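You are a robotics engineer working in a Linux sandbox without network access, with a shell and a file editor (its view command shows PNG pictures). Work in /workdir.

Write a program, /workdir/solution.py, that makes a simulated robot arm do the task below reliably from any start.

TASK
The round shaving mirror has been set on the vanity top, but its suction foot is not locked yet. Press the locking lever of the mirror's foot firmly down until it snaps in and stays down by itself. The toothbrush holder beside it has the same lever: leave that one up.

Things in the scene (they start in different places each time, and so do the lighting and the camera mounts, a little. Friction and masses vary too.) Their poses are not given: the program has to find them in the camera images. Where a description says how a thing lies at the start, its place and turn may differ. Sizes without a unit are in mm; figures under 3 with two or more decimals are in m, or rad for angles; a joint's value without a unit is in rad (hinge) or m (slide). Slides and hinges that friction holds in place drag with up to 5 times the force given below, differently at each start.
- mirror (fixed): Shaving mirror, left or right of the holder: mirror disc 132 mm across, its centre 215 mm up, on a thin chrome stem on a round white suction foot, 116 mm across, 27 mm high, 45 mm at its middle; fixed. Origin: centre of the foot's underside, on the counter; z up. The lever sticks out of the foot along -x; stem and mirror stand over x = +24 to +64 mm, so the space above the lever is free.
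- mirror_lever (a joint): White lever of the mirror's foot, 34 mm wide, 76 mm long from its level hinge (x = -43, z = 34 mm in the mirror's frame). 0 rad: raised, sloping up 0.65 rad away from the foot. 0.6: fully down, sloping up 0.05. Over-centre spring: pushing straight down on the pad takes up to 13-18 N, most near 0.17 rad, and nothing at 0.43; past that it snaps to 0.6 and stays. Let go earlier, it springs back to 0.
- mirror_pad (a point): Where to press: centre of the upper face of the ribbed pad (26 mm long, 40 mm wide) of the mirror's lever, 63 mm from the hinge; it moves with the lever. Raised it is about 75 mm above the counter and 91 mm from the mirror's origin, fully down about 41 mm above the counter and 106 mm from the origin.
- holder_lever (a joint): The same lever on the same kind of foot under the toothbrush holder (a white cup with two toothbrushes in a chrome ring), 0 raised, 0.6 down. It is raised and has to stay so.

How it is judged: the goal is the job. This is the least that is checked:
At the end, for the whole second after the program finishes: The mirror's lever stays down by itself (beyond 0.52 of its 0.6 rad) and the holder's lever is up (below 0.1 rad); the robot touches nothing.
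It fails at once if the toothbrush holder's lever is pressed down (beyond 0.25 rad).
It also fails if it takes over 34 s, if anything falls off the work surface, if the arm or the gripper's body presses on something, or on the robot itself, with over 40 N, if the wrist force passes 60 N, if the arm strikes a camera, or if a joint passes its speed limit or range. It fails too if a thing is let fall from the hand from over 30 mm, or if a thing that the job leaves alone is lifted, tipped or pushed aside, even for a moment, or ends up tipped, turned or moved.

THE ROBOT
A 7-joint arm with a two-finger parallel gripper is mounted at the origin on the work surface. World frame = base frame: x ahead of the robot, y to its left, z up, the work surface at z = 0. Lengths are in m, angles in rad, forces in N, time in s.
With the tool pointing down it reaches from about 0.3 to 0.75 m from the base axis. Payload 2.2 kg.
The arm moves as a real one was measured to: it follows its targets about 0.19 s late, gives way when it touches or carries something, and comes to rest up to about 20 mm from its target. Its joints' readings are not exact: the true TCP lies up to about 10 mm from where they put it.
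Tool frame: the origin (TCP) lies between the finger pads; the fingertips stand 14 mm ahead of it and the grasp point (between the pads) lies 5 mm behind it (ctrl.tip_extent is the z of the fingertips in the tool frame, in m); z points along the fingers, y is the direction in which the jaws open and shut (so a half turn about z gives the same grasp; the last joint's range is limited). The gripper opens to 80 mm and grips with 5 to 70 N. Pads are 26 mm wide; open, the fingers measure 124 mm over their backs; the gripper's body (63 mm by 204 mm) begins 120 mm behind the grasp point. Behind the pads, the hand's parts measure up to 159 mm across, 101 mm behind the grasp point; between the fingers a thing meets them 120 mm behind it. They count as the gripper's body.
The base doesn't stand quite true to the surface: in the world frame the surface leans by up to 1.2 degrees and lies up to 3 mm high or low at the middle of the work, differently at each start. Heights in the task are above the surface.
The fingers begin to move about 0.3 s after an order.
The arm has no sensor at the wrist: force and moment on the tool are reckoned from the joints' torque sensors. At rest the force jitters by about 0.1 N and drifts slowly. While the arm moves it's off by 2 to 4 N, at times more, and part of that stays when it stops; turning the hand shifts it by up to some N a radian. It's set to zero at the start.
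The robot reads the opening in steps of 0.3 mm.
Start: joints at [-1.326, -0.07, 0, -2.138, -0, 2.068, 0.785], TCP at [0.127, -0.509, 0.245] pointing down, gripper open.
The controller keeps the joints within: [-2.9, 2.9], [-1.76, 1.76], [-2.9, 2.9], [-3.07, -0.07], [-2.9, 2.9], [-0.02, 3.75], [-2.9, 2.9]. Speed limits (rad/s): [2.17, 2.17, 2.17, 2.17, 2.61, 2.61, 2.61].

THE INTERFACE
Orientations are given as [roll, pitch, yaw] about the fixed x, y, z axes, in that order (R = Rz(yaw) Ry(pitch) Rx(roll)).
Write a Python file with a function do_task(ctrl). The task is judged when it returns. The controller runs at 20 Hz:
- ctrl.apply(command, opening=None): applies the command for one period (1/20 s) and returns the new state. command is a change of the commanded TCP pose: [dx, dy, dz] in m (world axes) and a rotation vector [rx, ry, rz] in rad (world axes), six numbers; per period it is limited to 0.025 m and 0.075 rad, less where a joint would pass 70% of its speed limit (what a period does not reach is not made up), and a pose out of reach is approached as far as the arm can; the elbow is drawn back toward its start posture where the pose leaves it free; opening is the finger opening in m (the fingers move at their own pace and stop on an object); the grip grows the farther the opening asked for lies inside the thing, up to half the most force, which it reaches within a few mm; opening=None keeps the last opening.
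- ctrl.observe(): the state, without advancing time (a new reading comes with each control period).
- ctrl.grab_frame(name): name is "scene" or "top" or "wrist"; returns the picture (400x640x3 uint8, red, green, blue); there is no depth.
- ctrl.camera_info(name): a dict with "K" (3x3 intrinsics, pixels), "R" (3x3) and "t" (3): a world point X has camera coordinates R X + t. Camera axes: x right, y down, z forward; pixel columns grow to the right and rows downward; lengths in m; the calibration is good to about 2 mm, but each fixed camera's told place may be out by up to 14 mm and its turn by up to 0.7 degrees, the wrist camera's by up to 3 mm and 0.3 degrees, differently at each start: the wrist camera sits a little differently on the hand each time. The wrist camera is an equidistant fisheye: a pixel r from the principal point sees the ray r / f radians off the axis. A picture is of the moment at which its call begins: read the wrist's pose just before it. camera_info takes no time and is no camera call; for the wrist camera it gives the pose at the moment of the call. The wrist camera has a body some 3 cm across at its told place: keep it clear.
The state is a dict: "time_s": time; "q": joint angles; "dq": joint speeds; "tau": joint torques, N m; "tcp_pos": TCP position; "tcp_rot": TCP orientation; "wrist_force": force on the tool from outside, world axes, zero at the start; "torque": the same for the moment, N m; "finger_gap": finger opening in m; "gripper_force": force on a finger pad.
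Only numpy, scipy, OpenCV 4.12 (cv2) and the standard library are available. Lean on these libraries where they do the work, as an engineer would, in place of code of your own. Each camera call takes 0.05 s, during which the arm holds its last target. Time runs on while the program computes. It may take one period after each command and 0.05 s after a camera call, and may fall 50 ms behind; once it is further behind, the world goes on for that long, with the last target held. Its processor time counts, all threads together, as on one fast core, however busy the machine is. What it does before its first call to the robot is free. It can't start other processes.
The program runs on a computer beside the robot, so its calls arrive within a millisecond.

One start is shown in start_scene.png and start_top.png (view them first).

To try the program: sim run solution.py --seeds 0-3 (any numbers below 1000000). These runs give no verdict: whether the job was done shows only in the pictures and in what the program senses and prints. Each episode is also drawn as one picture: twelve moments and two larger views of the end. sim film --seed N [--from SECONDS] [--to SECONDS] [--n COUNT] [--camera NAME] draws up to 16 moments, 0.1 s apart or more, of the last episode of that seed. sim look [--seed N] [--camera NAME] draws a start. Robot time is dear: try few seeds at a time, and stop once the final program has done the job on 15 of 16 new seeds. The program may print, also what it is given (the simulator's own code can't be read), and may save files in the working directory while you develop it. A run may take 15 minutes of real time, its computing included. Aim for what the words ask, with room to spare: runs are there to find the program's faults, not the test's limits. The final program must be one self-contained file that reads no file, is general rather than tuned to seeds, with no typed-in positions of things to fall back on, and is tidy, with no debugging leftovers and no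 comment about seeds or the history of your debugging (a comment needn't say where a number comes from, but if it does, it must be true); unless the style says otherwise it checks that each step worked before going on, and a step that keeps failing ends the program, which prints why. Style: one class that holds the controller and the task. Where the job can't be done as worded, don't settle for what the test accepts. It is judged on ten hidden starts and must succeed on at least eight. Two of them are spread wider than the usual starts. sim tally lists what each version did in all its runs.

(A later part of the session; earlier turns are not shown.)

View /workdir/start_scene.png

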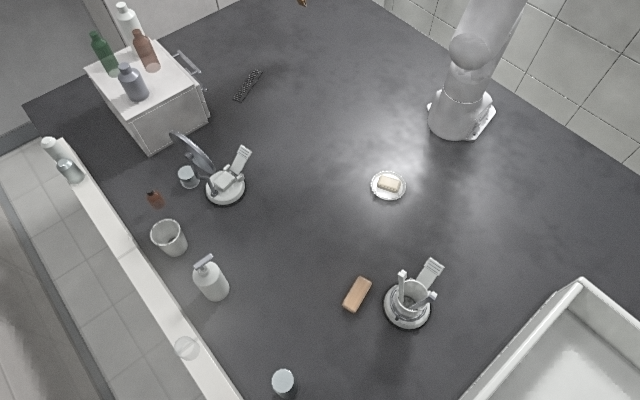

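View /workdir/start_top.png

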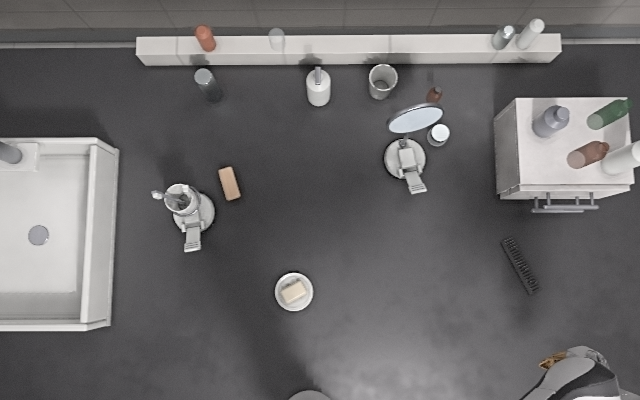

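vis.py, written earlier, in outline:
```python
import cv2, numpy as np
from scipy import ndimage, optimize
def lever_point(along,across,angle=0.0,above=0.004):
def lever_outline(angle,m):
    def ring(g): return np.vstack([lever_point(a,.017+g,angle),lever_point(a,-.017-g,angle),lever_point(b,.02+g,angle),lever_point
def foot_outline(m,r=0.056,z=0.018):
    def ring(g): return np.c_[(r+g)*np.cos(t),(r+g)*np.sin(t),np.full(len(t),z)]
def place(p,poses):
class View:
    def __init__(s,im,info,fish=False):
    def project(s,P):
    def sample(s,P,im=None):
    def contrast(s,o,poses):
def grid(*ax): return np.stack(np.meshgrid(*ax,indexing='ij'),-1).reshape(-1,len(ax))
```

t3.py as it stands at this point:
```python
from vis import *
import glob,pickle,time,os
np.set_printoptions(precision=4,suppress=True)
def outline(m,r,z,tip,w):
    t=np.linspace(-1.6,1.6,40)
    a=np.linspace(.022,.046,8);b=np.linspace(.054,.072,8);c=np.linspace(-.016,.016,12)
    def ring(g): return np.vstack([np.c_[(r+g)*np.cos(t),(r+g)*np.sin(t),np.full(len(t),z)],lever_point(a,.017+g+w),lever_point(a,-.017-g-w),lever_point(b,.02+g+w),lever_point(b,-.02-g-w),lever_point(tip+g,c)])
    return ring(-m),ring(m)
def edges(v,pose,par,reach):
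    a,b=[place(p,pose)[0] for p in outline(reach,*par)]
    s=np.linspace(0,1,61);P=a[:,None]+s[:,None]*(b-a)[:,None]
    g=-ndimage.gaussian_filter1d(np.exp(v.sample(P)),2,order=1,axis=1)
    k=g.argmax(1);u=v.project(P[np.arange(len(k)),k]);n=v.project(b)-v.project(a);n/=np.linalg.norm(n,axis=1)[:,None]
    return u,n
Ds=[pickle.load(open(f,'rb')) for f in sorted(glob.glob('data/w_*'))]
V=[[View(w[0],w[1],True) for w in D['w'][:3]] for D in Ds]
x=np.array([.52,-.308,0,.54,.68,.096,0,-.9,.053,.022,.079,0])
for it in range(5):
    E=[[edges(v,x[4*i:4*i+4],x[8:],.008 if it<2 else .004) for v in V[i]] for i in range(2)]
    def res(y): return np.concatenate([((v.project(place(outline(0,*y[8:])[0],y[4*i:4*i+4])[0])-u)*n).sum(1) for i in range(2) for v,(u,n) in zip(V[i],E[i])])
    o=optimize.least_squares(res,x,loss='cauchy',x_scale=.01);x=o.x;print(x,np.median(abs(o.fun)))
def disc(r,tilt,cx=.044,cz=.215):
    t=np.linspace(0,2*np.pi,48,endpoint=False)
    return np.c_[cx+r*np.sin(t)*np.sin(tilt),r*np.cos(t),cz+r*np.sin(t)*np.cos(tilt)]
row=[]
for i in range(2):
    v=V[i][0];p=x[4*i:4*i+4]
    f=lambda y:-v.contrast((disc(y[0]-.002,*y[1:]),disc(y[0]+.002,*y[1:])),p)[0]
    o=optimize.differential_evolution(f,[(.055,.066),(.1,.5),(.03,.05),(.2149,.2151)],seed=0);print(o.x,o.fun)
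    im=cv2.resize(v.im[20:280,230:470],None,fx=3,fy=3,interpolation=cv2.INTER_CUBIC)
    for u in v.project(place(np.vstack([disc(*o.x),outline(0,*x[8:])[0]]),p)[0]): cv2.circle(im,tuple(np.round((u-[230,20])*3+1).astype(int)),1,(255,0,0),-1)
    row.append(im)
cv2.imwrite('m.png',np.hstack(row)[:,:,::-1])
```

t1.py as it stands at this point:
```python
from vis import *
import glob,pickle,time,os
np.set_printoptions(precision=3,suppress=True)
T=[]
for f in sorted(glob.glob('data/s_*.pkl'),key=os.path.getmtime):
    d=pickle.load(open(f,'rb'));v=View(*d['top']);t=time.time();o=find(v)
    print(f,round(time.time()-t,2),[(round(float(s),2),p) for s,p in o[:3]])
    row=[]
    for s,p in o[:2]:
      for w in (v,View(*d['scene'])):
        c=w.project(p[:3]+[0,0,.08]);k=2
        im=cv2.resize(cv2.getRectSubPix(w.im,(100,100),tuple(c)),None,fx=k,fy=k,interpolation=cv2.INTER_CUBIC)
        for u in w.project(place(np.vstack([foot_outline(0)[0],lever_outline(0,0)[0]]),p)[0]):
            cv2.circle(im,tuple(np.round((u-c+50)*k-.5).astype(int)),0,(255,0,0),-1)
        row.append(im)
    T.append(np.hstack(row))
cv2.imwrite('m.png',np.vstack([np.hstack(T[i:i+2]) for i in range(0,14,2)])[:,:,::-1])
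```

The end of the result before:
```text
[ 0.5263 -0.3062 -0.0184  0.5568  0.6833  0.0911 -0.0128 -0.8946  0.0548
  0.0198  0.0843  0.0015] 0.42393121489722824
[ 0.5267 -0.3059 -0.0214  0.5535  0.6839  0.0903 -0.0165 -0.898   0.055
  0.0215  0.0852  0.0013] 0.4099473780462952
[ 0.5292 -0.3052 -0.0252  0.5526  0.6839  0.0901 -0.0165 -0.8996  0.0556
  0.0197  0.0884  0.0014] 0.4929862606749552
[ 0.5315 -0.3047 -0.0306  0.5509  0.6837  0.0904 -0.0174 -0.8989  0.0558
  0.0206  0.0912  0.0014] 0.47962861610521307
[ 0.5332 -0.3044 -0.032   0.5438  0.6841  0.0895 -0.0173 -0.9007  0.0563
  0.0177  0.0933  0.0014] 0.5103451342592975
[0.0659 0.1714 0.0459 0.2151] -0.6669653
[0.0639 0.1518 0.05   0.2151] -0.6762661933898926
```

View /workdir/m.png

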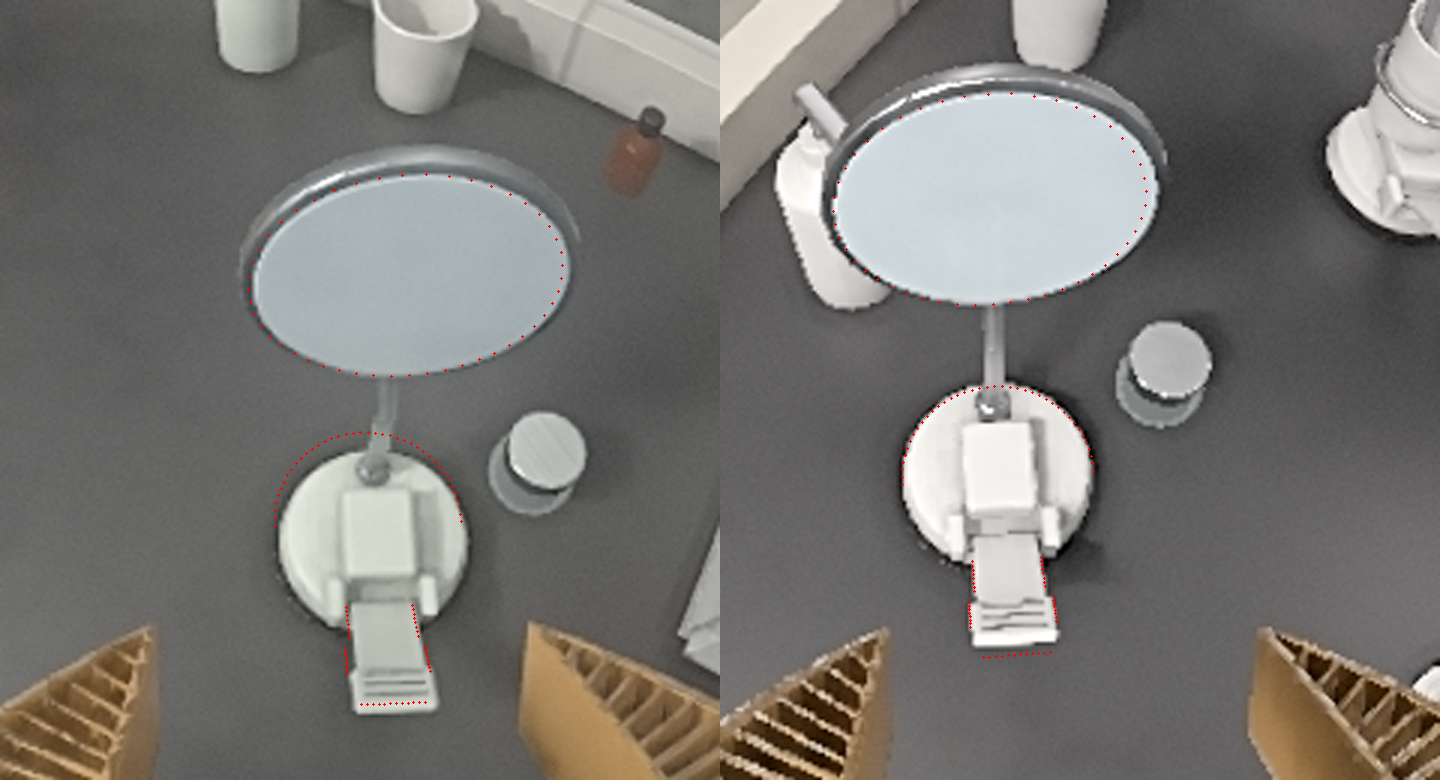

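```bash
cd /workdir; python3 - <<'E'
s=open('t3.py').read()
s=s.replace("lever_point(tip+g,c)","lever_point(.076+g,c,0,tip)")
a=s.index("x=np.array([.52");b=s.index("def disc")
s=s[:a]+'''
V=V[0]+V[1]
P0=[[.5185,-.3148,-.016,.54],[.52,-.309,-.006,.54],[.52,-.309,-.006,.54],[.678,.097,0,-.91],[.677,.1,0,-.91],[.677,.1,0,-.91]]
for zz,tip in((.022,-.002),(.026,-.002),(.024,-.004),(.024,.0)):
  x=np.r_[np.ravel(P0),.053,0]
  par=lambda y:(y[24],zz,tip,y[25])
  for it in range(5):
    E=[edges(v,x[4*i:4*i+4],par(x),.008 if it<2 else .004) for i,v in enumerate(V)]
    def res(y): return np.concatenate([((v.project(place(outline(0,*par(y))[0],y[4*i:4*i+4])[0])-u)*n).sum(1) for i,(v,(u,n)) in enumerate(zip(V,E))])
    o=optimize.least_squares(res,x,loss='cauchy',x_scale=.01);x=o.x
  print(zz,tip,x[24:],np.median(abs(o.fun)));print(x[:24].reshape(6,4))
'''+s[b:].replace("V[i][0];p=x[4*i:4*i+4]","V[3*i];p=x[12*i:12*i+4]").replace("*x[8:]","*par(x)")
open('t4.py','w').write(s)
E
python3 t4.py
```

View /workdir/m.png

```text
0.022 -0.002 [0.0525 0.0005] 0.300549983637717
[[ 0.5213 -0.3125 -0.0172  0.5444]
 [ 0.5225 -0.3062 -0.0083  0.5511]
 [ 0.5227 -0.306  -0.008   0.5514]
 [ 0.6816  0.0938  0.0018 -0.9044]
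 [ 0.6798  0.0993  0.0039 -0.8885]
 [ 0.6795  0.099   0.0043 -0.8916]]
0.026 -0.002 [0.0526 0.0008] 0.29495082664469785
[[ 0.5217 -0.3126 -0.0225  0.5502]
 [ 0.5226 -0.3063 -0.0127  0.559 ]
 [ 0.5227 -0.3061 -0.0122  0.5599]
 [ 0.6822  0.0932 -0.0045 -0.9011]
 [ 0.6798  0.0991 -0.0004 -0.8834]
 [ 0.6795  0.0989 -0.0001 -0.8852]]
0.024 -0.004 [0.0531 0.0008] 0.3032779802966673
[[ 0.5232 -0.3124 -0.0258  0.5462]
 [ 0.5238 -0.3061 -0.0144  0.5548]
 [ 0.5239 -0.3059 -0.0137  0.5561]
 [ 0.6832  0.0916 -0.0081 -0.9025]
 [ 0.6804  0.0979 -0.002  -0.8865]
 [ 0.6801  0.0977 -0.0017 -0.8888]]
0.024 0.0 [0.0519 0.0004] 0.3033491993805951
[[ 0.5197 -0.3128 -0.0135  0.5478]
 [ 0.5212 -0.3065 -0.0067  0.5556]
 [ 0.5214 -0.3062 -0.0063  0.5562]
 [ 0.6806  0.0953  0.0051 -0.9037]
 [ 0.6792  0.1005  0.0054 -0.8863]
 [ 0.679   0.1002  0.0056 -0.8881]]
[0.063  0.1576 0.05   0.2151] -0.6158058
[0.061  0.1214 0.0423 0.2151] -0.831635
```

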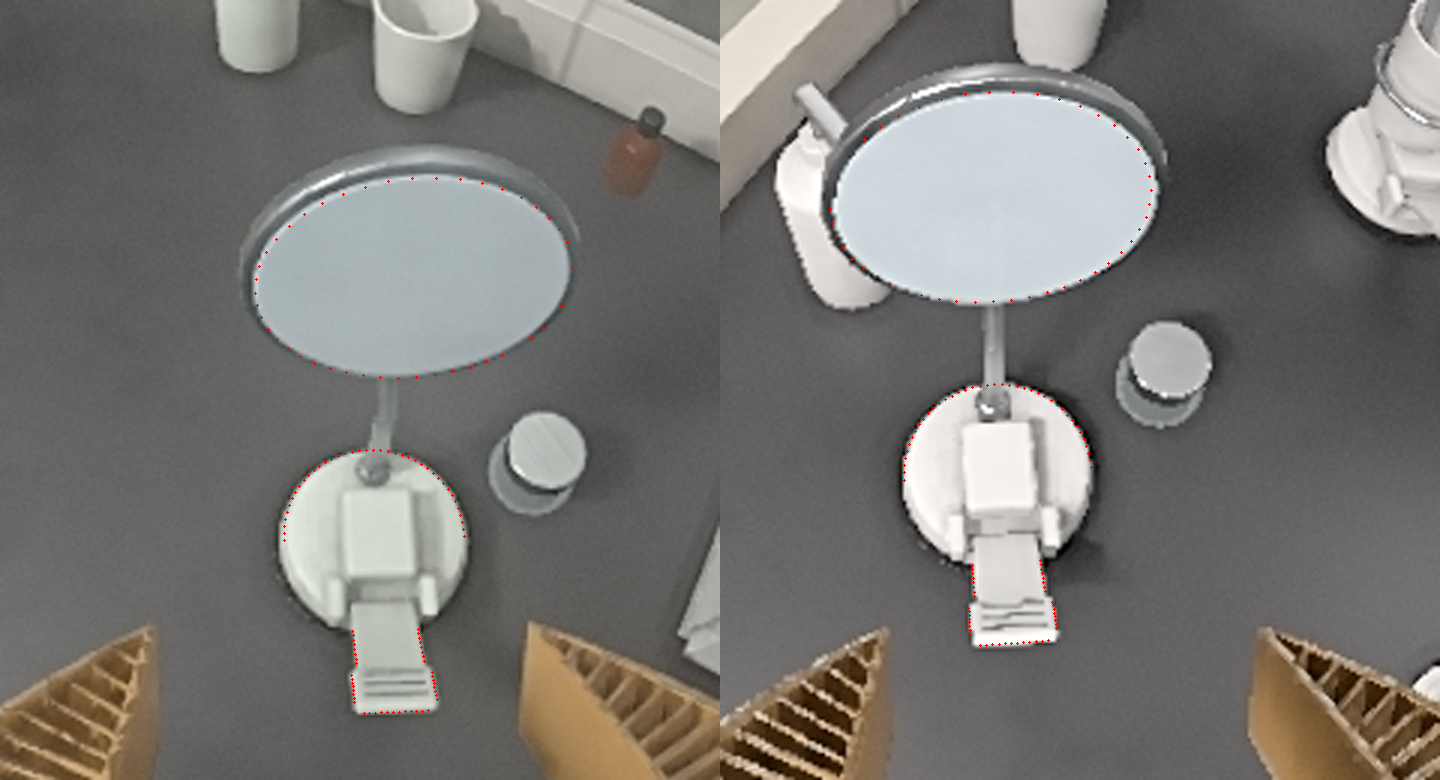

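```bash
cd /workdir; python3 -c "
from vis import *
import pickle
a=pickle.load(open('data/s_8bfe38.pkl','rb'))
A=cv2.resize(a['top'][0][70:270,440:640],None,fx=4,fy=4,interpolation=cv2.INTER_CUBIC);B=cv2.resize(a['scene'][0][0:200,80:280],None,fx=4,fy=4,interpolation=cv2.INTER_CUBIC)
cv2.imwrite('m.png',np.hstack([A,B])[:,:,::-1])"
```

View /workdir/m.png

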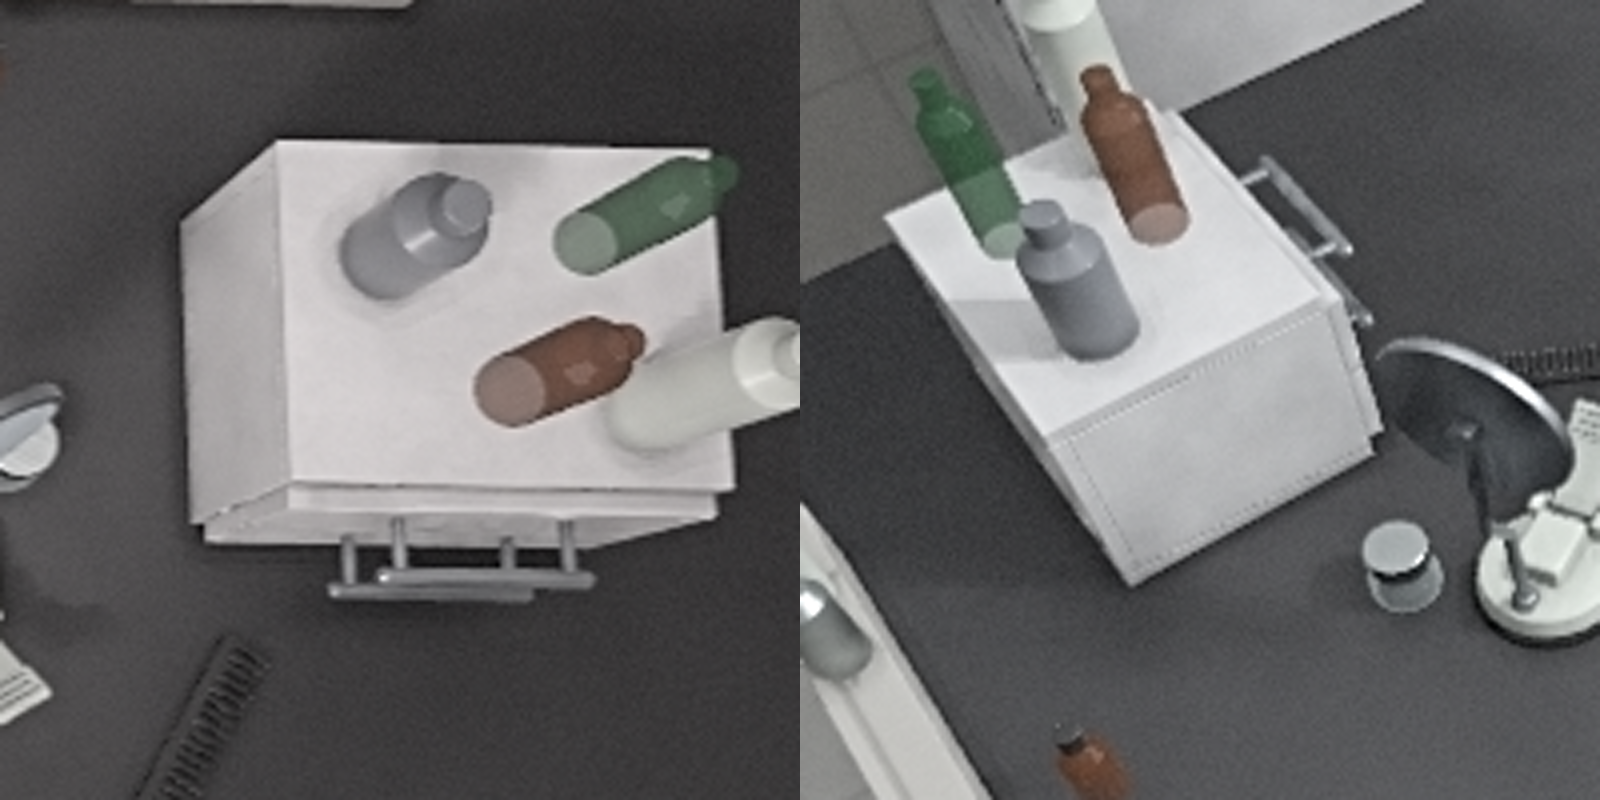

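```bash
cd /workdir; python3 -c "
from vis import *
import pickle
a=pickle.load(open('data/s_8bfe38.pkl','rb'))
P=[a[n][1]['K']@np.c_[a[n][1]['R'],a[n][1]['t']] for n in('top','scene')]
for nm,u,v in[('top near',(290,480),(1325,297)),('top far',(277,141),(1047,435)),('base far',(181,225),(1132,585)),('grey',(465,203),(1040,212)),('brown',(628,340),(1095,75)),('handle',(380,577),(1350,250))]:
    X=cv2.triangulatePoints(*P,np.array(u)/4+[440,70],(np.array(v)-[800,0])/4+[80,0]);print(nm,(X[:3]/X[3]).ravel().round(3))
"
```

```text
top near [ 0.566 -0.481  0.141]
top far [ 0.771 -0.48   0.141]
base far [ 0.768 -0.481 -0.021]
grey [ 0.704 -0.539  0.244]
brown [ 0.625 -0.613  0.262]
handle [ 0.515 -0.548  0.108]
```

```bash
cd /workdir; cat > solution.py <<'E'
"""Lock the shaving mirror's suction foot by pressing its lever down.

A fixed camera finds the suction feet, the wrist camera confirms which one carries the mirror
and measures its pose, the shut fingers press the pad along its arc, and the wrist camera
checks that the lever has stayed down.

A fixture's pose is [x, y, z, yaw] of its foot. Model points are in the foot's frame, in metres.
"""
from types import SimpleNamespace

import cv2
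import numpy as np
from scipy import ndimage, optimize
from scipy.spatial.transform import Rotation

PERIOD = 0.05
LAST_TRY_START = 24.0                   # s; a later press would not end within the time allowed

# Foot, lever and mirror
FOOT_RADIUS, FOOT_RIM_HEIGHT = 0.0525, 0.022        # the white part, inside the rubber lip
HINGE = np.array([-0.043, 0.0, 0.034])
LEVER_SLOPE, LEVER_DOWN, LEVER_LOCKED = 0.65, 0.6, 0.5
LEVER_LENGTH, PAD_CENTRE, PAD_ABOVE_HINGE = 0.076, 0.063, 0.004
GLASS_CENTRE = np.array([0.043, 0.0, 0.215])
GLASS_RADIUS, GLASS_LEAN = 0.061, 0.17

# Seeing; scores run from 0 to 1
WORK_AREA = (0.30, 0.85), (-0.6, 0.6)
MIN_FOOT_SCORE, MIN_FIT_SCORE, MIN_GLASS_SCORE = 0.35, 0.6, 0.75

# Hand poses in the foot's frame. The hand leans back to keep its camera off the mirror.
SURVEY_POINT, SURVEY_LEAN = (-0.11, 0.0, 0.35), 0.38
INSPECT_POINTS = (-0.15, 0.0, 0.15), (-0.19, 0.04, 0.15), (-0.19, -0.04, 0.15)
PRESS_LEAN = 0.2
TIP_HALF_WIDTH = 0.009

# Pressing
HOVER = 0.02
PRESS_SPEED = 0.025
SEATED_FORCE, MAX_FORCE = 15.0, 30.0
MAX_STROKE = 0.11


def grid(*axes):
    """All combinations of the axes' values, one to a row."""
    return np.stack(np.meshgrid(*axes, indexing="ij"), -1).reshape(-1, len(axes))


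def span(reach, step):
    return np.arange(-reach, reach + step / 2, step)


def to_world(points, pose):
    """Foot-frame points (n, 3) in the world: (n, 3) for one pose, (m, n, 3) for m poses."""
    x, y, z = np.asarray(points).T
    px, py, pz, yaw = np.asarray(pose).T[..., None]
    cos, sin = np.cos(yaw), np.sin(yaw)
    return np.stack([px + cos * x - sin * y, py + sin * x + cos * y, pz + z], -1)


def lever_points(angle, along, across=0.0, above=PAD_ABOVE_HINGE):
    """Points on the lever at the given joint angle."""
    cos, sin = np.cos(LEVER_SLOPE - angle), np.sin(LEVER_SLOPE - angle)
    along, across, above = np.broadcast_arrays(along, across, above)
    return HINGE + np.stack([above * sin - along * cos, across, above * cos + along * sin], -1)


def lever_outline(grow, angle=0.0):
    """The lever's outline from above, moved outward by grow."""
    shank, pad = np.linspace(0.024, 0.046, 8), np.linspace(0.054, 0.072, 8)
    sides = [lever_points(angle, along, side * (half_width + grow))
             for along, half_width in ((shank, 0.017), (pad, 0.020)) for side in (-1, 1)]
    end = lever_points(angle, LEVER_LENGTH + grow, np.linspace(-0.016, 0.016, 16), -0.001)
    return np.vstack(sides + [end])


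def foot_outline(grow, arc=2.4):
    """The foot's rim within arc radians of the side opposite the lever, moved outward by grow."""
    turn = np.linspace(-arc, arc, 40)
    radius = FOOT_RADIUS + grow
    return np.c_[radius * np.cos(turn), radius * np.sin(turn), np.full(40, FOOT_RIM_HEIGHT)]


def fixture_outline(grow, angle=0.0):
    """The edges of foot and lever that stand against the counter, seen from the lever's side."""
    return np.vstack([foot_outline(grow, arc=1.6), lever_outline(grow, angle)])


def glass_outline():
    turn = np.linspace(0, 2 * np.pi, 48, endpoint=False)
    up = np.array([np.sin(GLASS_LEAN), 0.0, np.cos(GLASS_LEAN)])
    ring = np.outer(np.cos(turn), [0, 1, 0]) + np.outer(np.sin(turn), up)
    return GLASS_CENTRE + GLASS_RADIUS * ring


def make_view(picture, info, fisheye):
    grey = cv2.cvtColor(picture, cv2.COLOR_RGB2GRAY).astype(np.float32)
    grey = cv2.GaussianBlur(grey, (0, 0), 0.6)
    return SimpleNamespace(grey=grey, log=np.log(grey + 10), fisheye=fisheye,
                           **{key: np.asarray(info[key], float) for key in "KRt"})


def project(view, points):
    """Pixels (column, row) of world points."""
    seen = points @ view.R.T + view.t
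    if view.fisheye:
        off_axis = np.hypot(seen[..., 0], seen[..., 1]) + 1e-9
        scale = np.arctan2(off_axis, seen[..., 2]) / off_axis
    else:
        scale = 1 / seen[..., 2]
    return seen[..., :2] * scale[..., None] * np.diag(view.K)[:2] + view.K[:2, 2]


def sample(image, pixels):
    return ndimage.map_coordinates(image, [pixels[..., 1], pixels[..., 0]], order=1, mode="nearest")


def outline_score(view, outline, poses, margin):
    """How consistently the picture is brighter just inside the outline than just outside it."""
    inside, outside = (sample(view.log, project(view, to_world(outline(grow), poses)))
                       for grow in (-margin, margin))
    return np.tanh((inside - outside) / 0.25).mean(-1).clip(0)


def glass_score(view, pose):
    """How well edges in the picture run along the rim of a mirror glass standing on this foot."""
    shifts = span(0.012, 0.002)
    rim = project(view, to_world(glass_outline(), pose + grid(shifts, shifts, [0], span(0.06, 0.06))))
    tangent = np.roll(rim, -1, axis=1) - np.roll(rim, 1, axis=1)
    tangent /= np.linalg.norm(tangent, axis=-1, keepdims=True)
    gx, gy = (sample(ndimage.sobel(view.log, axis) / 8, rim) for axis in (1, 0))
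    across = gx * tangent[..., 1] - gy * tangent[..., 0]
    return (across ** 2 / (gx ** 2 + gy ** 2 + 0.03 ** 2)).mean(-1).max()


def find_feet(view):
    """Poses of the feet with a raised lever in a fixed camera's view, the likeliest mirror first."""
    def score(poses):
        return np.sqrt(outline_score(view, foot_outline, poses, 0.005)
                       * outline_score(view, lever_outline, poses, 0.004))

    xs, ys = (np.arange(low, high, 0.006) for low, high in WORK_AREA)
    places = grid(xs, ys, [0], [0])
    roundness = outline_score(view, foot_outline, places, 0.007).reshape(len(xs), len(ys))
    peaks = np.flatnonzero(roundness == ndimage.maximum_filter(roundness, 9))
    feet = []
    for peak in peaks[np.argsort(-roundness.flat[peaks])][:10]:
        pose = places[peak]
        for shifts, turns in ((span(0.008, 0.004), span(1.75, 0.07)),
                              (span(0.004, 0.002), span(0.06, 0.02))):
            poses = pose + grid(shifts, shifts, [0], turns)
            scores = score(poses)
            pose = poses[scores.argmax()]
        if scores.max() > MIN_FOOT_SCORE:
            feet.append((scores.max() * glass_score(view, pose), pose))
    return [pose for _, pose in sorted(feet, key=lambda foot: -foot[0])]


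def search_fixture(view, guess, reach, angles):
    """The pose near the guess and the lever angle that best match a wrist view, coarsely."""
    shifts = span(reach, 0.004)
    poses = guess + grid(shifts, shifts, [0], span(0.12, 0.06))
    scores = np.array([outline_score(view, lambda grow: fixture_outline(grow, angle), poses, 0.004)
                       for angle in angles])
    best_angle, best_pose = np.unravel_index(scores.argmax(), scores.shape)
    return poses[best_pose], angles[best_angle]


def fit_fixture(view, pose, angle):
    """Fit the outline to the edges in a wrist view; returns the pose and the share of it matched."""
    steps = np.linspace(0, 1, 41)[:, None]
    for reach in (0.007, 0.005, 0.004):
        inner, outer = (project(view, to_world(fixture_outline(grow, angle), pose))
                        for grow in (-reach, reach))
        lines = inner[:, None] + steps * (outer - inner)[:, None]
        slope = ndimage.gaussian_filter1d(sample(view.grey, lines), 1.5, axis=1, order=1)
        edges = lines[np.arange(len(lines)), slope.argmin(1)]
        normals = (outer - inner) / np.linalg.norm(outer - inner, axis=1, keepdims=True)
        model = fixture_outline(0.0, angle)
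        fit = optimize.least_squares(
            lambda trial: ((project(view, to_world(model, trial)) - edges) * normals).sum(1),
            pose, loss="cauchy", x_scale=[0.01, 0.01, 0.01, 0.1])
        pose = fit.x
    return pose, np.mean(np.abs(fit.fun) < 1.2)


def lever_angle(view, pose):
    """The lever's joint angle in a wrist view, given the pose of its foot."""
    angles = np.linspace(0, LEVER_DOWN, 25)
    scores = [outline_score(view, lambda grow: lever_outline(grow, angle), pose, 0.0015)
              for angle in angles]
    return angles[np.argmax(scores)]


class LockMirrorFoot:
    """The controller and the task. A step that keeps failing raises RuntimeError."""

    def __init__(self, ctrl):
        self.ctrl = ctrl
        self.state = ctrl.observe()
        self.pose = None

    def run(self):
        self.find_mirror()
        angle = self.inspect(reach=0.02)
        while angle < LEVER_LOCKED:
            if self.state["time_s"] > LAST_TRY_START:
                raise RuntimeError("the lever does not stay down and there is no time to try again")
            self.press()
            angle = self.inspect(reach=0.008)
        print(f"The mirror's lever is locked: seen at {angle:.2f} rad with the hand clear of it.")

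    # Steps

    def find_mirror(self):
        """Visit the feet that the fixed cameras show until the wrist camera sees the glass on one."""
        views = [self.look(name) for name in ("top", "scene")]
        self.move(self.tcp + [0, 0, SURVEY_POINT[2] - self.tcp[2]], self.rotation)
        for view in views:
            for guess in find_feet(view)[:2]:
                if self.state["time_s"] > LAST_TRY_START:
                    break
                self.pose = guess
                self.swing(self.place(SURVEY_POINT), self.hand_rotation(SURVEY_LEAN))
                self.wait(0.4)
                wrist = self.look("wrist")
                self.pose, match = fit_fixture(wrist, *search_fixture(wrist, guess, 0.048, [0.0]))
                glass = glass_score(wrist, self.pose)
                print(f"Foot at {self.pose.round(3)}: outline {match:.2f}, glass {glass:.2f}")
                if glass > MIN_GLASS_SCORE:
                    self.pose[2] = 0.0      # too far off to tell the height
                    return
        raise RuntimeError("no foot that carries the mirror was found")

    def inspect(self, reach):
        """Measure the foot's pose from close by, clear of the lever; returns the lever's angle."""
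        for point in INSPECT_POINTS:
            self.move(self.place(point), self.hand_rotation(PRESS_LEAN), opening=0.0)
            self.wait(0.6)
            view = self.look("wrist")
            start = search_fixture(view, self.pose, reach, [0.0, LEVER_DOWN])
            pose, match = fit_fixture(view, *start)
            angle = lever_angle(view, pose)
            print(f"Foot at {pose.round(3)}: outline {match:.2f}, lever {angle:.2f} rad")
            if match > MIN_FIT_SCORE and abs(pose[2]) < 0.03:
                self.pose = pose
                return angle
        raise RuntimeError("the wrist camera cannot make out the mirror's foot and lever")

    def press(self):
        """Push the pad along its arc until the lever bears on its stop, then lift off."""
        arc = to_world(lever_points(np.linspace(LEVER_DOWN, 0, 13), PAD_CENTRE), self.pose)
        rotation = self.hand_rotation(PRESS_LEAN)
        self.reach(arc[-1] + [0, 0, HOVER] - self.tip_offset(rotation), rotation)
        if self.state["finger_gap"] > 0.005:
            raise RuntimeError("the fingers did not shut")

        rest = self.force
        for _ in range(round(MAX_STROKE / PRESS_SPEED / PERIOD)):
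            tip = self.tcp + self.tip_offset(self.rotation)
            force = self.force - rest
            seated = tip[2] < arc[0, 2] + 0.008 and force[2] > SEATED_FORCE
            if seated or np.linalg.norm(force) > MAX_FORCE or tip[2] < arc[0, 2] - 0.018:
                break
            on_arc = [np.interp(tip[2], arc[:, 2], arc[:, axis]) for axis in (0, 1)]
            sideways = np.clip(0.08 * (on_arc - tip[:2]), -0.001, 0.001)
            self.step(np.r_[sideways, -PRESS_SPEED * PERIOD, 0, 0, 0])
        print(f"Pressed with {force[2]:.0f} N, {1000 * (tip[2] - arc[0, 2]):+.0f} mm from fully down")
        self.wait(0.2)
        self.move(self.tcp + [0, 0, 0.07], self.rotation)

    # Sensing

    @property
    def tcp(self):
        return np.array(self.state["tcp_pos"])

    @property
    def rotation(self):
        return Rotation.from_euler("xyz", self.state["tcp_rot"])

    @property
    def force(self):
        return np.array(self.state["wrist_force"])

    def look(self, camera):
        info = self.ctrl.camera_info(camera)
        return make_view(self.ctrl.grab_frame(camera), info, fisheye=camera == "wrist")

    # Hand geometry

    def place(self, point):
        return to_world([point], self.pose)[0]

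    def hand_rotation(self, lean):
        """Fingers down and leaning toward the mirror, with the jaws across the lever."""
        return Rotation.from_euler("xyz", [np.pi, -lean, self.pose[3]])

    def tip_offset(self, rotation):
        """From the TCP to the fingertips' lowest corner, which is what meets the pad."""
        return rotation.apply([-TIP_HALF_WIDTH, 0, self.ctrl.tip_extent])

    # Motion

    def step(self, command, opening=None):
        self.state = self.ctrl.apply(command, opening)

    def wait(self, seconds):
        for _ in range(round(seconds / PERIOD)):
            self.step(np.zeros(6))

    def follow(self, path, length, rotation, opening=None):
        """Ease along path(share), share from 0 to 1, while turning the hand to the rotation."""
        turn = (rotation * self.rotation.inv()).as_rotvec()
        seconds = 0.35 + max(length / 0.25, np.linalg.norm(turn) / 0.7)
        shares = (1 - np.cos(np.linspace(0, np.pi, round(seconds / PERIOD) + 1))) / 2
        for before, after in zip(shares, shares[1:]):
            self.step(np.r_[path(after) - path(before), turn * (after - before)], opening)
        self.wait(0.2)

    def move(self, target, rotation, opening=None):
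        """Move in a straight line."""
        way = target - self.tcp
        self.follow(lambda share: share * way, np.linalg.norm(way), rotation, opening)

    def swing(self, target, rotation):
        """Move round the base, which keeps the hand away from the arm."""
        start, end = (np.array([np.hypot(x, y), np.arctan2(y, x), z]) for x, y, z in (self.tcp, target))

        def path(share):
            radius, bearing, height = start + share * (end - start)
            return np.array([radius * np.cos(bearing), radius * np.sin(bearing), height])

        self.follow(path, np.linalg.norm(target - self.tcp), rotation)

    def reach(self, target, rotation):
        """Move, then take up what the arm falls short by."""
        for _ in range(4):
            self.move(target, rotation)
            self.wait(0.15)
            miss = np.linalg.norm(target - self.tcp)
            if miss < 0.003:
                return
        if miss > 0.008:
            raise RuntimeError(f"the hand stays {1000 * miss:.0f} mm from its place above the pad")


def do_task(ctrl):
    try:
        LockMirrorFoot(ctrl).run()
    except RuntimeError as error:
        print(f"Stopped: {error}")
E
cat > t5.py <<'E'
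from solution import *
import solution,glob,pickle,time,os
np.set_printoptions(precision=3,suppress=True)
for f in sorted(glob.glob('data/s_*.pkl'),key=os.path.getmtime):
    d=pickle.load(open(f,'rb'))
    for n in ('top','scene'):
        v=make_view(*d[n],False);t=time.time();o=find_feet(v)
        print(f[7:13],n,round(time.time()-t,2),*['%s %.2f %.2f|'%(p[[0,1,3]],np.sqrt(outline_score(v,foot_outline,p,.005)*outline_score(v,lever_outline,p,.004)),glass_score(v,p)) for p in o[:3]])
for f in sorted(glob.glob('data/w_*')):
    D=pickle.load(open(f,'rb'))
    for w in D['w'][:3]:
        v=make_view(w[0],w[1],True);t=time.time();p,m=fit_fixture(v,*search_fixture(v,D['pose'],.048,[0.,.6]));print(p,m,glass_score(v,p),lever_angle(v,p),time.time()-t)
E
python3 t5.py
```

```text
d9fdbf top 3.03 [ 0.676  0.104 -1.   ] 0.87 0.84| [ 0.562 -0.244 -0.98 ] 0.85 0.25| [0.828 0.086 0.18 ] 0.44 0.40|
d9fdbf scene 0.86 [ 0.666  0.112 -0.89 ] 1.00 0.82| [ 0.558 -0.224 -0.87 ] 0.81 0.34| [ 0.716 -0.612  1.63 ] 0.36 0.41|
8bfe38 top 0.87 [ 0.514 -0.28   0.56 ] 0.95 0.71| [ 0.546  0.248 -0.14 ] 0.79 0.35| [0.652 0.572 0.02 ] 0.35 0.34|
8bfe38 scene 0.8 [ 0.538 -0.288  0.54 ] 0.97 0.76| [ 0.57   0.234 -0.11 ] 0.84 0.41| [ 0.734 -0.502  1.35 ] 0.41 0.41|
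1ee163 top 0.82 [ 0.536 -0.134 -0.14 ] 1.00 0.87| [ 0.584  0.388 -0.42 ] 0.84 0.50| [0.606 0.416 1.01 ] 0.52 0.40|
1ee163 scene 0.57 [ 0.546 -0.138 -0.09 ] 0.97 0.79| [ 0.578  0.38  -0.46 ] 0.87 0.43| [ 0.732 -0.52   1.28 ] 0.41 0.32|
608c63 top 0.85 [ 0.528  0.252 -0.12 ] 0.99 0.93| [ 0.612 -0.126 -0.08 ] 0.81 0.32| [ 0.642 -0.14   1.44 ] 0.51 0.36|
608c63 scene 0.78 [ 0.626 -0.12  -0.06 ] 0.82 0.59| [ 0.536  0.258 -0.05 ] 0.69 0.60| [ 0.738 -0.516  1.31 ] 0.40 0.45|
49fa48 top 0.79 [ 0.538  0.18  -0.28 ] 0.90 0.85| [ 0.636 -0.266 -0.09 ] 0.81 0.35| [0.608 0.24  1.5  ] 0.51 0.04|
49fa48 scene 0.74 [ 0.542  0.182 -0.16 ] 0.78 0.65| [ 0.646 -0.27   0.04 ] 0.75 0.50| [ 0.722 -0.532  1.29 ] 0.41 0.45|
2878ea top 0.85 [ 0.544 -0.322  0.14 ] 0.98 0.80| [0.846 0.002 1.81 ] 0.44 0.37| [ 0.744 -0.542  0.68 ] 0.37 0.39|
2878ea scene 0.54 [ 0.556 -0.304  0.12 ] 0.98 0.60| [ 0.548  0.094 -0.4  ] 0.75 0.56| [ 0.858 -0.204 -1.43 ] 0.68 0.31|
ce4a95 top 0.67 [ 0.676 -0.188 -0.28 ] 0.99 0.90| [0.706 0.258 0.42 ] 0.85 0.39| [0.836 0.176 1.71 ] 0.49 0.46|
ce4a95 scene 0.75 [ 0.658 -0.176 -0.26 ] 0.96 0.82| [0.692 0.264 0.42 ] 0.93 0.35| [ 0.824 -0.226 -1.49 ] 0.58 0.28|
f3a6a3 top 0.77 [0.614 0.244 0.17 ] 0.99 0.90| [ 0.606 -0.302 -0.25 ] 0.82 0.35| [ 0.638 -0.332 -0.61 ] 0.58 0.29|
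f3a6a3 scene 0.83 [0.624 0.25  0.23 ] 0.87 0.67| [ 0.622 -0.292 -0.14 ] 0.77 0.37| [ 0.734 -0.53   1.26 ] 0.42 0.42|
572426 top 0.66 [ 0.592 -0.208  0.34 ] 0.99 0.83| [0.63  0.108 0.4  ] 0.80 0.31| [ 0.756 -0.526 -0.65 ] 0.35 0.36|
572426 scene 0.77 [ 0.58  -0.204  0.31 ] 0.98 0.75| [0.614 0.116 0.48 ] 0.91 0.38| [ 0.84  -0.214 -1.62 ] 0.59 0.33|
fc7e90 top 0.64 [ 0.662  0.142 -0.38 ] 0.99 0.94| [0.764 0.184 1.14 ] 0.57 0.29| [ 0.724 -0.344 -0.77 ] 0.54 0.29|
fc7e90 scene 0.64 [ 0.67   0.152 -0.32 ] 0.95 0.72| [ 0.64  -0.298  0.5  ] 0.83 0.35| [ 0.728 -0.388 -0.28 ] 0.47 0.45|
23b0cf top 1.58 [ 0.582  0.25  -0.89 ] 0.92 0.73| [ 0.504 -0.104 -0.7  ] 0.52 0.30| [ 0.736 -0.538  0.1  ] 0.39 0.30|
23b0cf scene 0.95 [ 0.6    0.246 -0.82 ] 0.96 0.76| [ 0.504 -0.102 -0.7  ] 0.75 0.39| [ 0.722 -0.532  1.31 ] 0.39 0.43|
ecda50 top 0.76 [ 0.65  -0.246 -0.29 ] 0.98 0.84| [ 0.66  -0.584  0.02 ] 0.40 0.56| [ 0.74  -0.332  0.32 ] 0.66 0.28|
ecda50 scene 0.77 [ 0.65  -0.262 -0.35 ] 0.82 0.68| [ 0.604  0.3   -0.48 ] 0.86 0.48| [ 0.624 -0.298 -0.92 ] 0.39 0.50|
16b08b top 0.78 [ 0.518 -0.18  -0.34 ] 1.00 0.91| [ 0.654  0.236 -0.7  ] 0.80 0.40| [ 0.754 -0.52  -0.61 ] 0.36 0.33|
16b08b scene 0.77 [ 0.502 -0.186 -0.32 ] 0.97 0.90| [ 0.634  0.22  -0.7  ] 0.78 0.37| [ 0.83 -0.29 -1.59] 0.50 0.40|
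d395c1 top 0.82 [ 0.57 -0.3   0.51] 0.95 0.76| [0.566 0.106 0.32 ] 0.78 0.24| [ 0.622 -0.408 -1.07 ] 0.42 0.35|
d395c1 scene 0.85 [ 0.572 -0.294  0.49 ] 0.96 0.70| [0.574 0.108 0.33 ] 0.86 0.37| [ 0.726 -0.5    1.05 ] 0.40 0.41|
[ 0.52  -0.313 -0.013  0.545] 0.9431818181818182 0.9160994499547702 0.0 0.2939751148223877
[ 0.522 -0.306 -0.007  0.55 ] 0.9090909090909091 0.11162103522736555 0.0 0.3041191101074219
[ 0.522 -0.306 -0.006  0.55 ] 0.8977272727272727 0.02442570919270325 0.0 0.28269505500793457
[ 0.681  0.095  0.007 -0.903] 0.9772727272727273 0.9260624031820028 0.0 0.2653374671936035
[ 0.679  0.1    0.006 -0.89 ] 0.9772727272727273 0.06519434173748835 0.0 0.28250646591186523
[ 0.679  0.1    0.006 -0.892] 0.9886363636363636 0.04359991818195729 0.0 0.2939765453338623
```

```bash
cd /workdir; cat > wrap.txt <<'E'

_do=do_task
def do_task(ctrl):
    import pickle,hashlib
    L={'s':[],'f':[],'p':[]}
    class C:
        tip_extent=ctrl.tip_extent
        def observe(s): return ctrl.observe()
        def camera_info(s,n): return ctrl.camera_info(n)
        def apply(s,c,o=None):
            r=ctrl.apply(c,o);L['s'].append((np.array(c),r));return r
        def grab_frame(s,n):
            i=ctrl.camera_info(n);f=ctrl.grab_frame(n);L['f'].append((n,f,i));return f
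    op=LockMirrorFoot.press
    def press(self):
        a=len(L['s']);op(self);L['p'].append((a,len(L['s']),self.pose.copy()))
    LockMirrorFoot.press=press
    _do(C());LockMirrorFoot.press=op
    k=hashlib.md5(L['f'][0][1].tobytes()).hexdigest()[:6];print(k)
    pickle.dump(L,open(f'/workdir/data/r_{k}.pkl','wb'))
E
cat > tr.py <<'E'
import sys,pickle;from solution import *
np.set_printoptions(precision=1,suppress=True)
for k in sys.argv[1:]:
    L=pickle.load(open(f'data/r_{k}.pkl','rb'))
    for a,b,p in L['p']:
        Z=Rotation.from_euler('z',-p[3])
        for c,s in L['s'][a:b:3]:
            R=Rotation.from_euler('xyz',s['tcp_rot']);t=Z.apply(s['tcp_pos']+R.apply([-.009,0,.014])-p[:3])
            if t[2]<.1:print('%.2f'%s['time_s'],t*1e3,Z.apply(s['wrist_force']),Z.apply(c[:3])*1e3,np.degrees((Z*R).as_euler('xyz')[1]).round(1))
E
cat solution.py wrap.txt > dev.py; sim run dev.py --seeds 1-2
```

```text
seed 1: stopped at 7.67 s: the program stopped with an error, or used up its computing time (7.67 s, 0.78 s of it while the program computed)
  peaks (forces smoothed over 0.04 s; joint_speed as a share of its limit): {'wrist_N': 1.26, 'joint_speed': 0.3}
  printed:
    Traceback (most recent call last):
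      File "/workdir/dev.py", line 370, in do_task
        _do(C());LockMirrorFoot.press=op
        ~~~^^^^^
      File "/workdir/dev.py", line 350, in do_task
        LockMirrorFoot(ctrl).run()
        ~~~~~~~~~~~~~~~~~~~~~~~~^^
      File "/workdir/dev.py", line 209, in run
        self.press()
        ~~~~~~~~~~^^
      File "/workdir/dev.py", line 368, in press
        a=len(L['s']);op(self);L['p'].append((a,len(L['s']),self.pose.copy()))
                      ~~^^^^^^
      File "/workdir/dev.py", line 252, in press
        arc = to_world(lever_points(np.linspace(LEVER_DOWN, 0, 13), PAD_CENTRE), self.pose)
                       ~~~~~~~~~~~~^^^^^^^^^^^^^^^^^^^^^^^^^^^^^^^^^^^^^^^^^^^^
      File "/workdir/dev.py", line 65, in lever_points
        return HINGE + np.stack([above * sin - along * cos, across, above * cos + along * sin], -1)
                       ~~~~~~~~^^^^^^^^^^^^^^^^^^^^^^^^^^^^^^^^^^^^^^^^^^^^^^^^^^^^^^^^^^^^^^^^^^^^
    ValueError: all input arrays must have the same shape
    Foot at [ 0.519 -0.314 -0.01   0.546]: outline 0.99, glass 0.91
    Foot at [ 0.521 -0.306 -0.009  0.546]: outline 0.95, lever 0.00 rad
seed 2: stopped at 8.16 s: the program stopped with an error, or used up its computing time (8.16 s, 0.61 s of it while the program computed)
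  peaks (forces smoothed over 0.04 s; joint_speed as a share of its limit): {'wrist_N': 1.3, 'joint_speed': 0.28}
  printed:
    Traceback (most recent call last):
      File "/workdir/dev.py", line 370, in do_task
        _do(C());LockMirrorFoot.press=op
        ~~~^^^^^
      File "/workdir/dev.py", line 350, in do_task
        LockMirrorFoot(ctrl).run()
        ~~~~~~~~~~~~~~~~~~~~~~~~^^
      File "/workdir/dev.py", line 209, in run
        self.press()
        ~~~~~~~~~~^^
      File "/workdir/dev.py", line 368, in press
        a=len(L['s']);op(self);L['p'].append((a,len(L['s']),self.pose.copy()))
                      ~~^^^^^^
      File "/workdir/dev.py", line 252, in press
        arc = to_world(lever_points(np.linspace(LEVER_DOWN, 0, 13), PAD_CENTRE), self.pose)
                       ~~~~~~~~~~~~^^^^^^^^^^^^^^^^^^^^^^^^^^^^^^^^^^^^^^^^^^^^
      File "/workdir/dev.py", line 65, in lever_points
        return HINGE + np.stack([above * sin - along * cos, across, above * cos + along * sin], -1)
                       ~~~~~~~~^^^^^^^^^^^^^^^^^^^^^^^^^^^^^^^^^^^^^^^^^^^^^^^^^^^^^^^^^^^^^^^^^^^^
    ValueError: all input arrays must have the same shape
    Foot at [ 0.684  0.095  0.007 -0.89 ]: outline 0.99, glass 0.94
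    Foot at [ 0.682  0.101  0.005 -0.887]: outline 0.98, lever 0.00 rad
seed 1 drawn, picture: /workdir/pics/film_18_1.png
seed 2 drawn, picture: /workdir/pics/film_18_2.png
2 run
```

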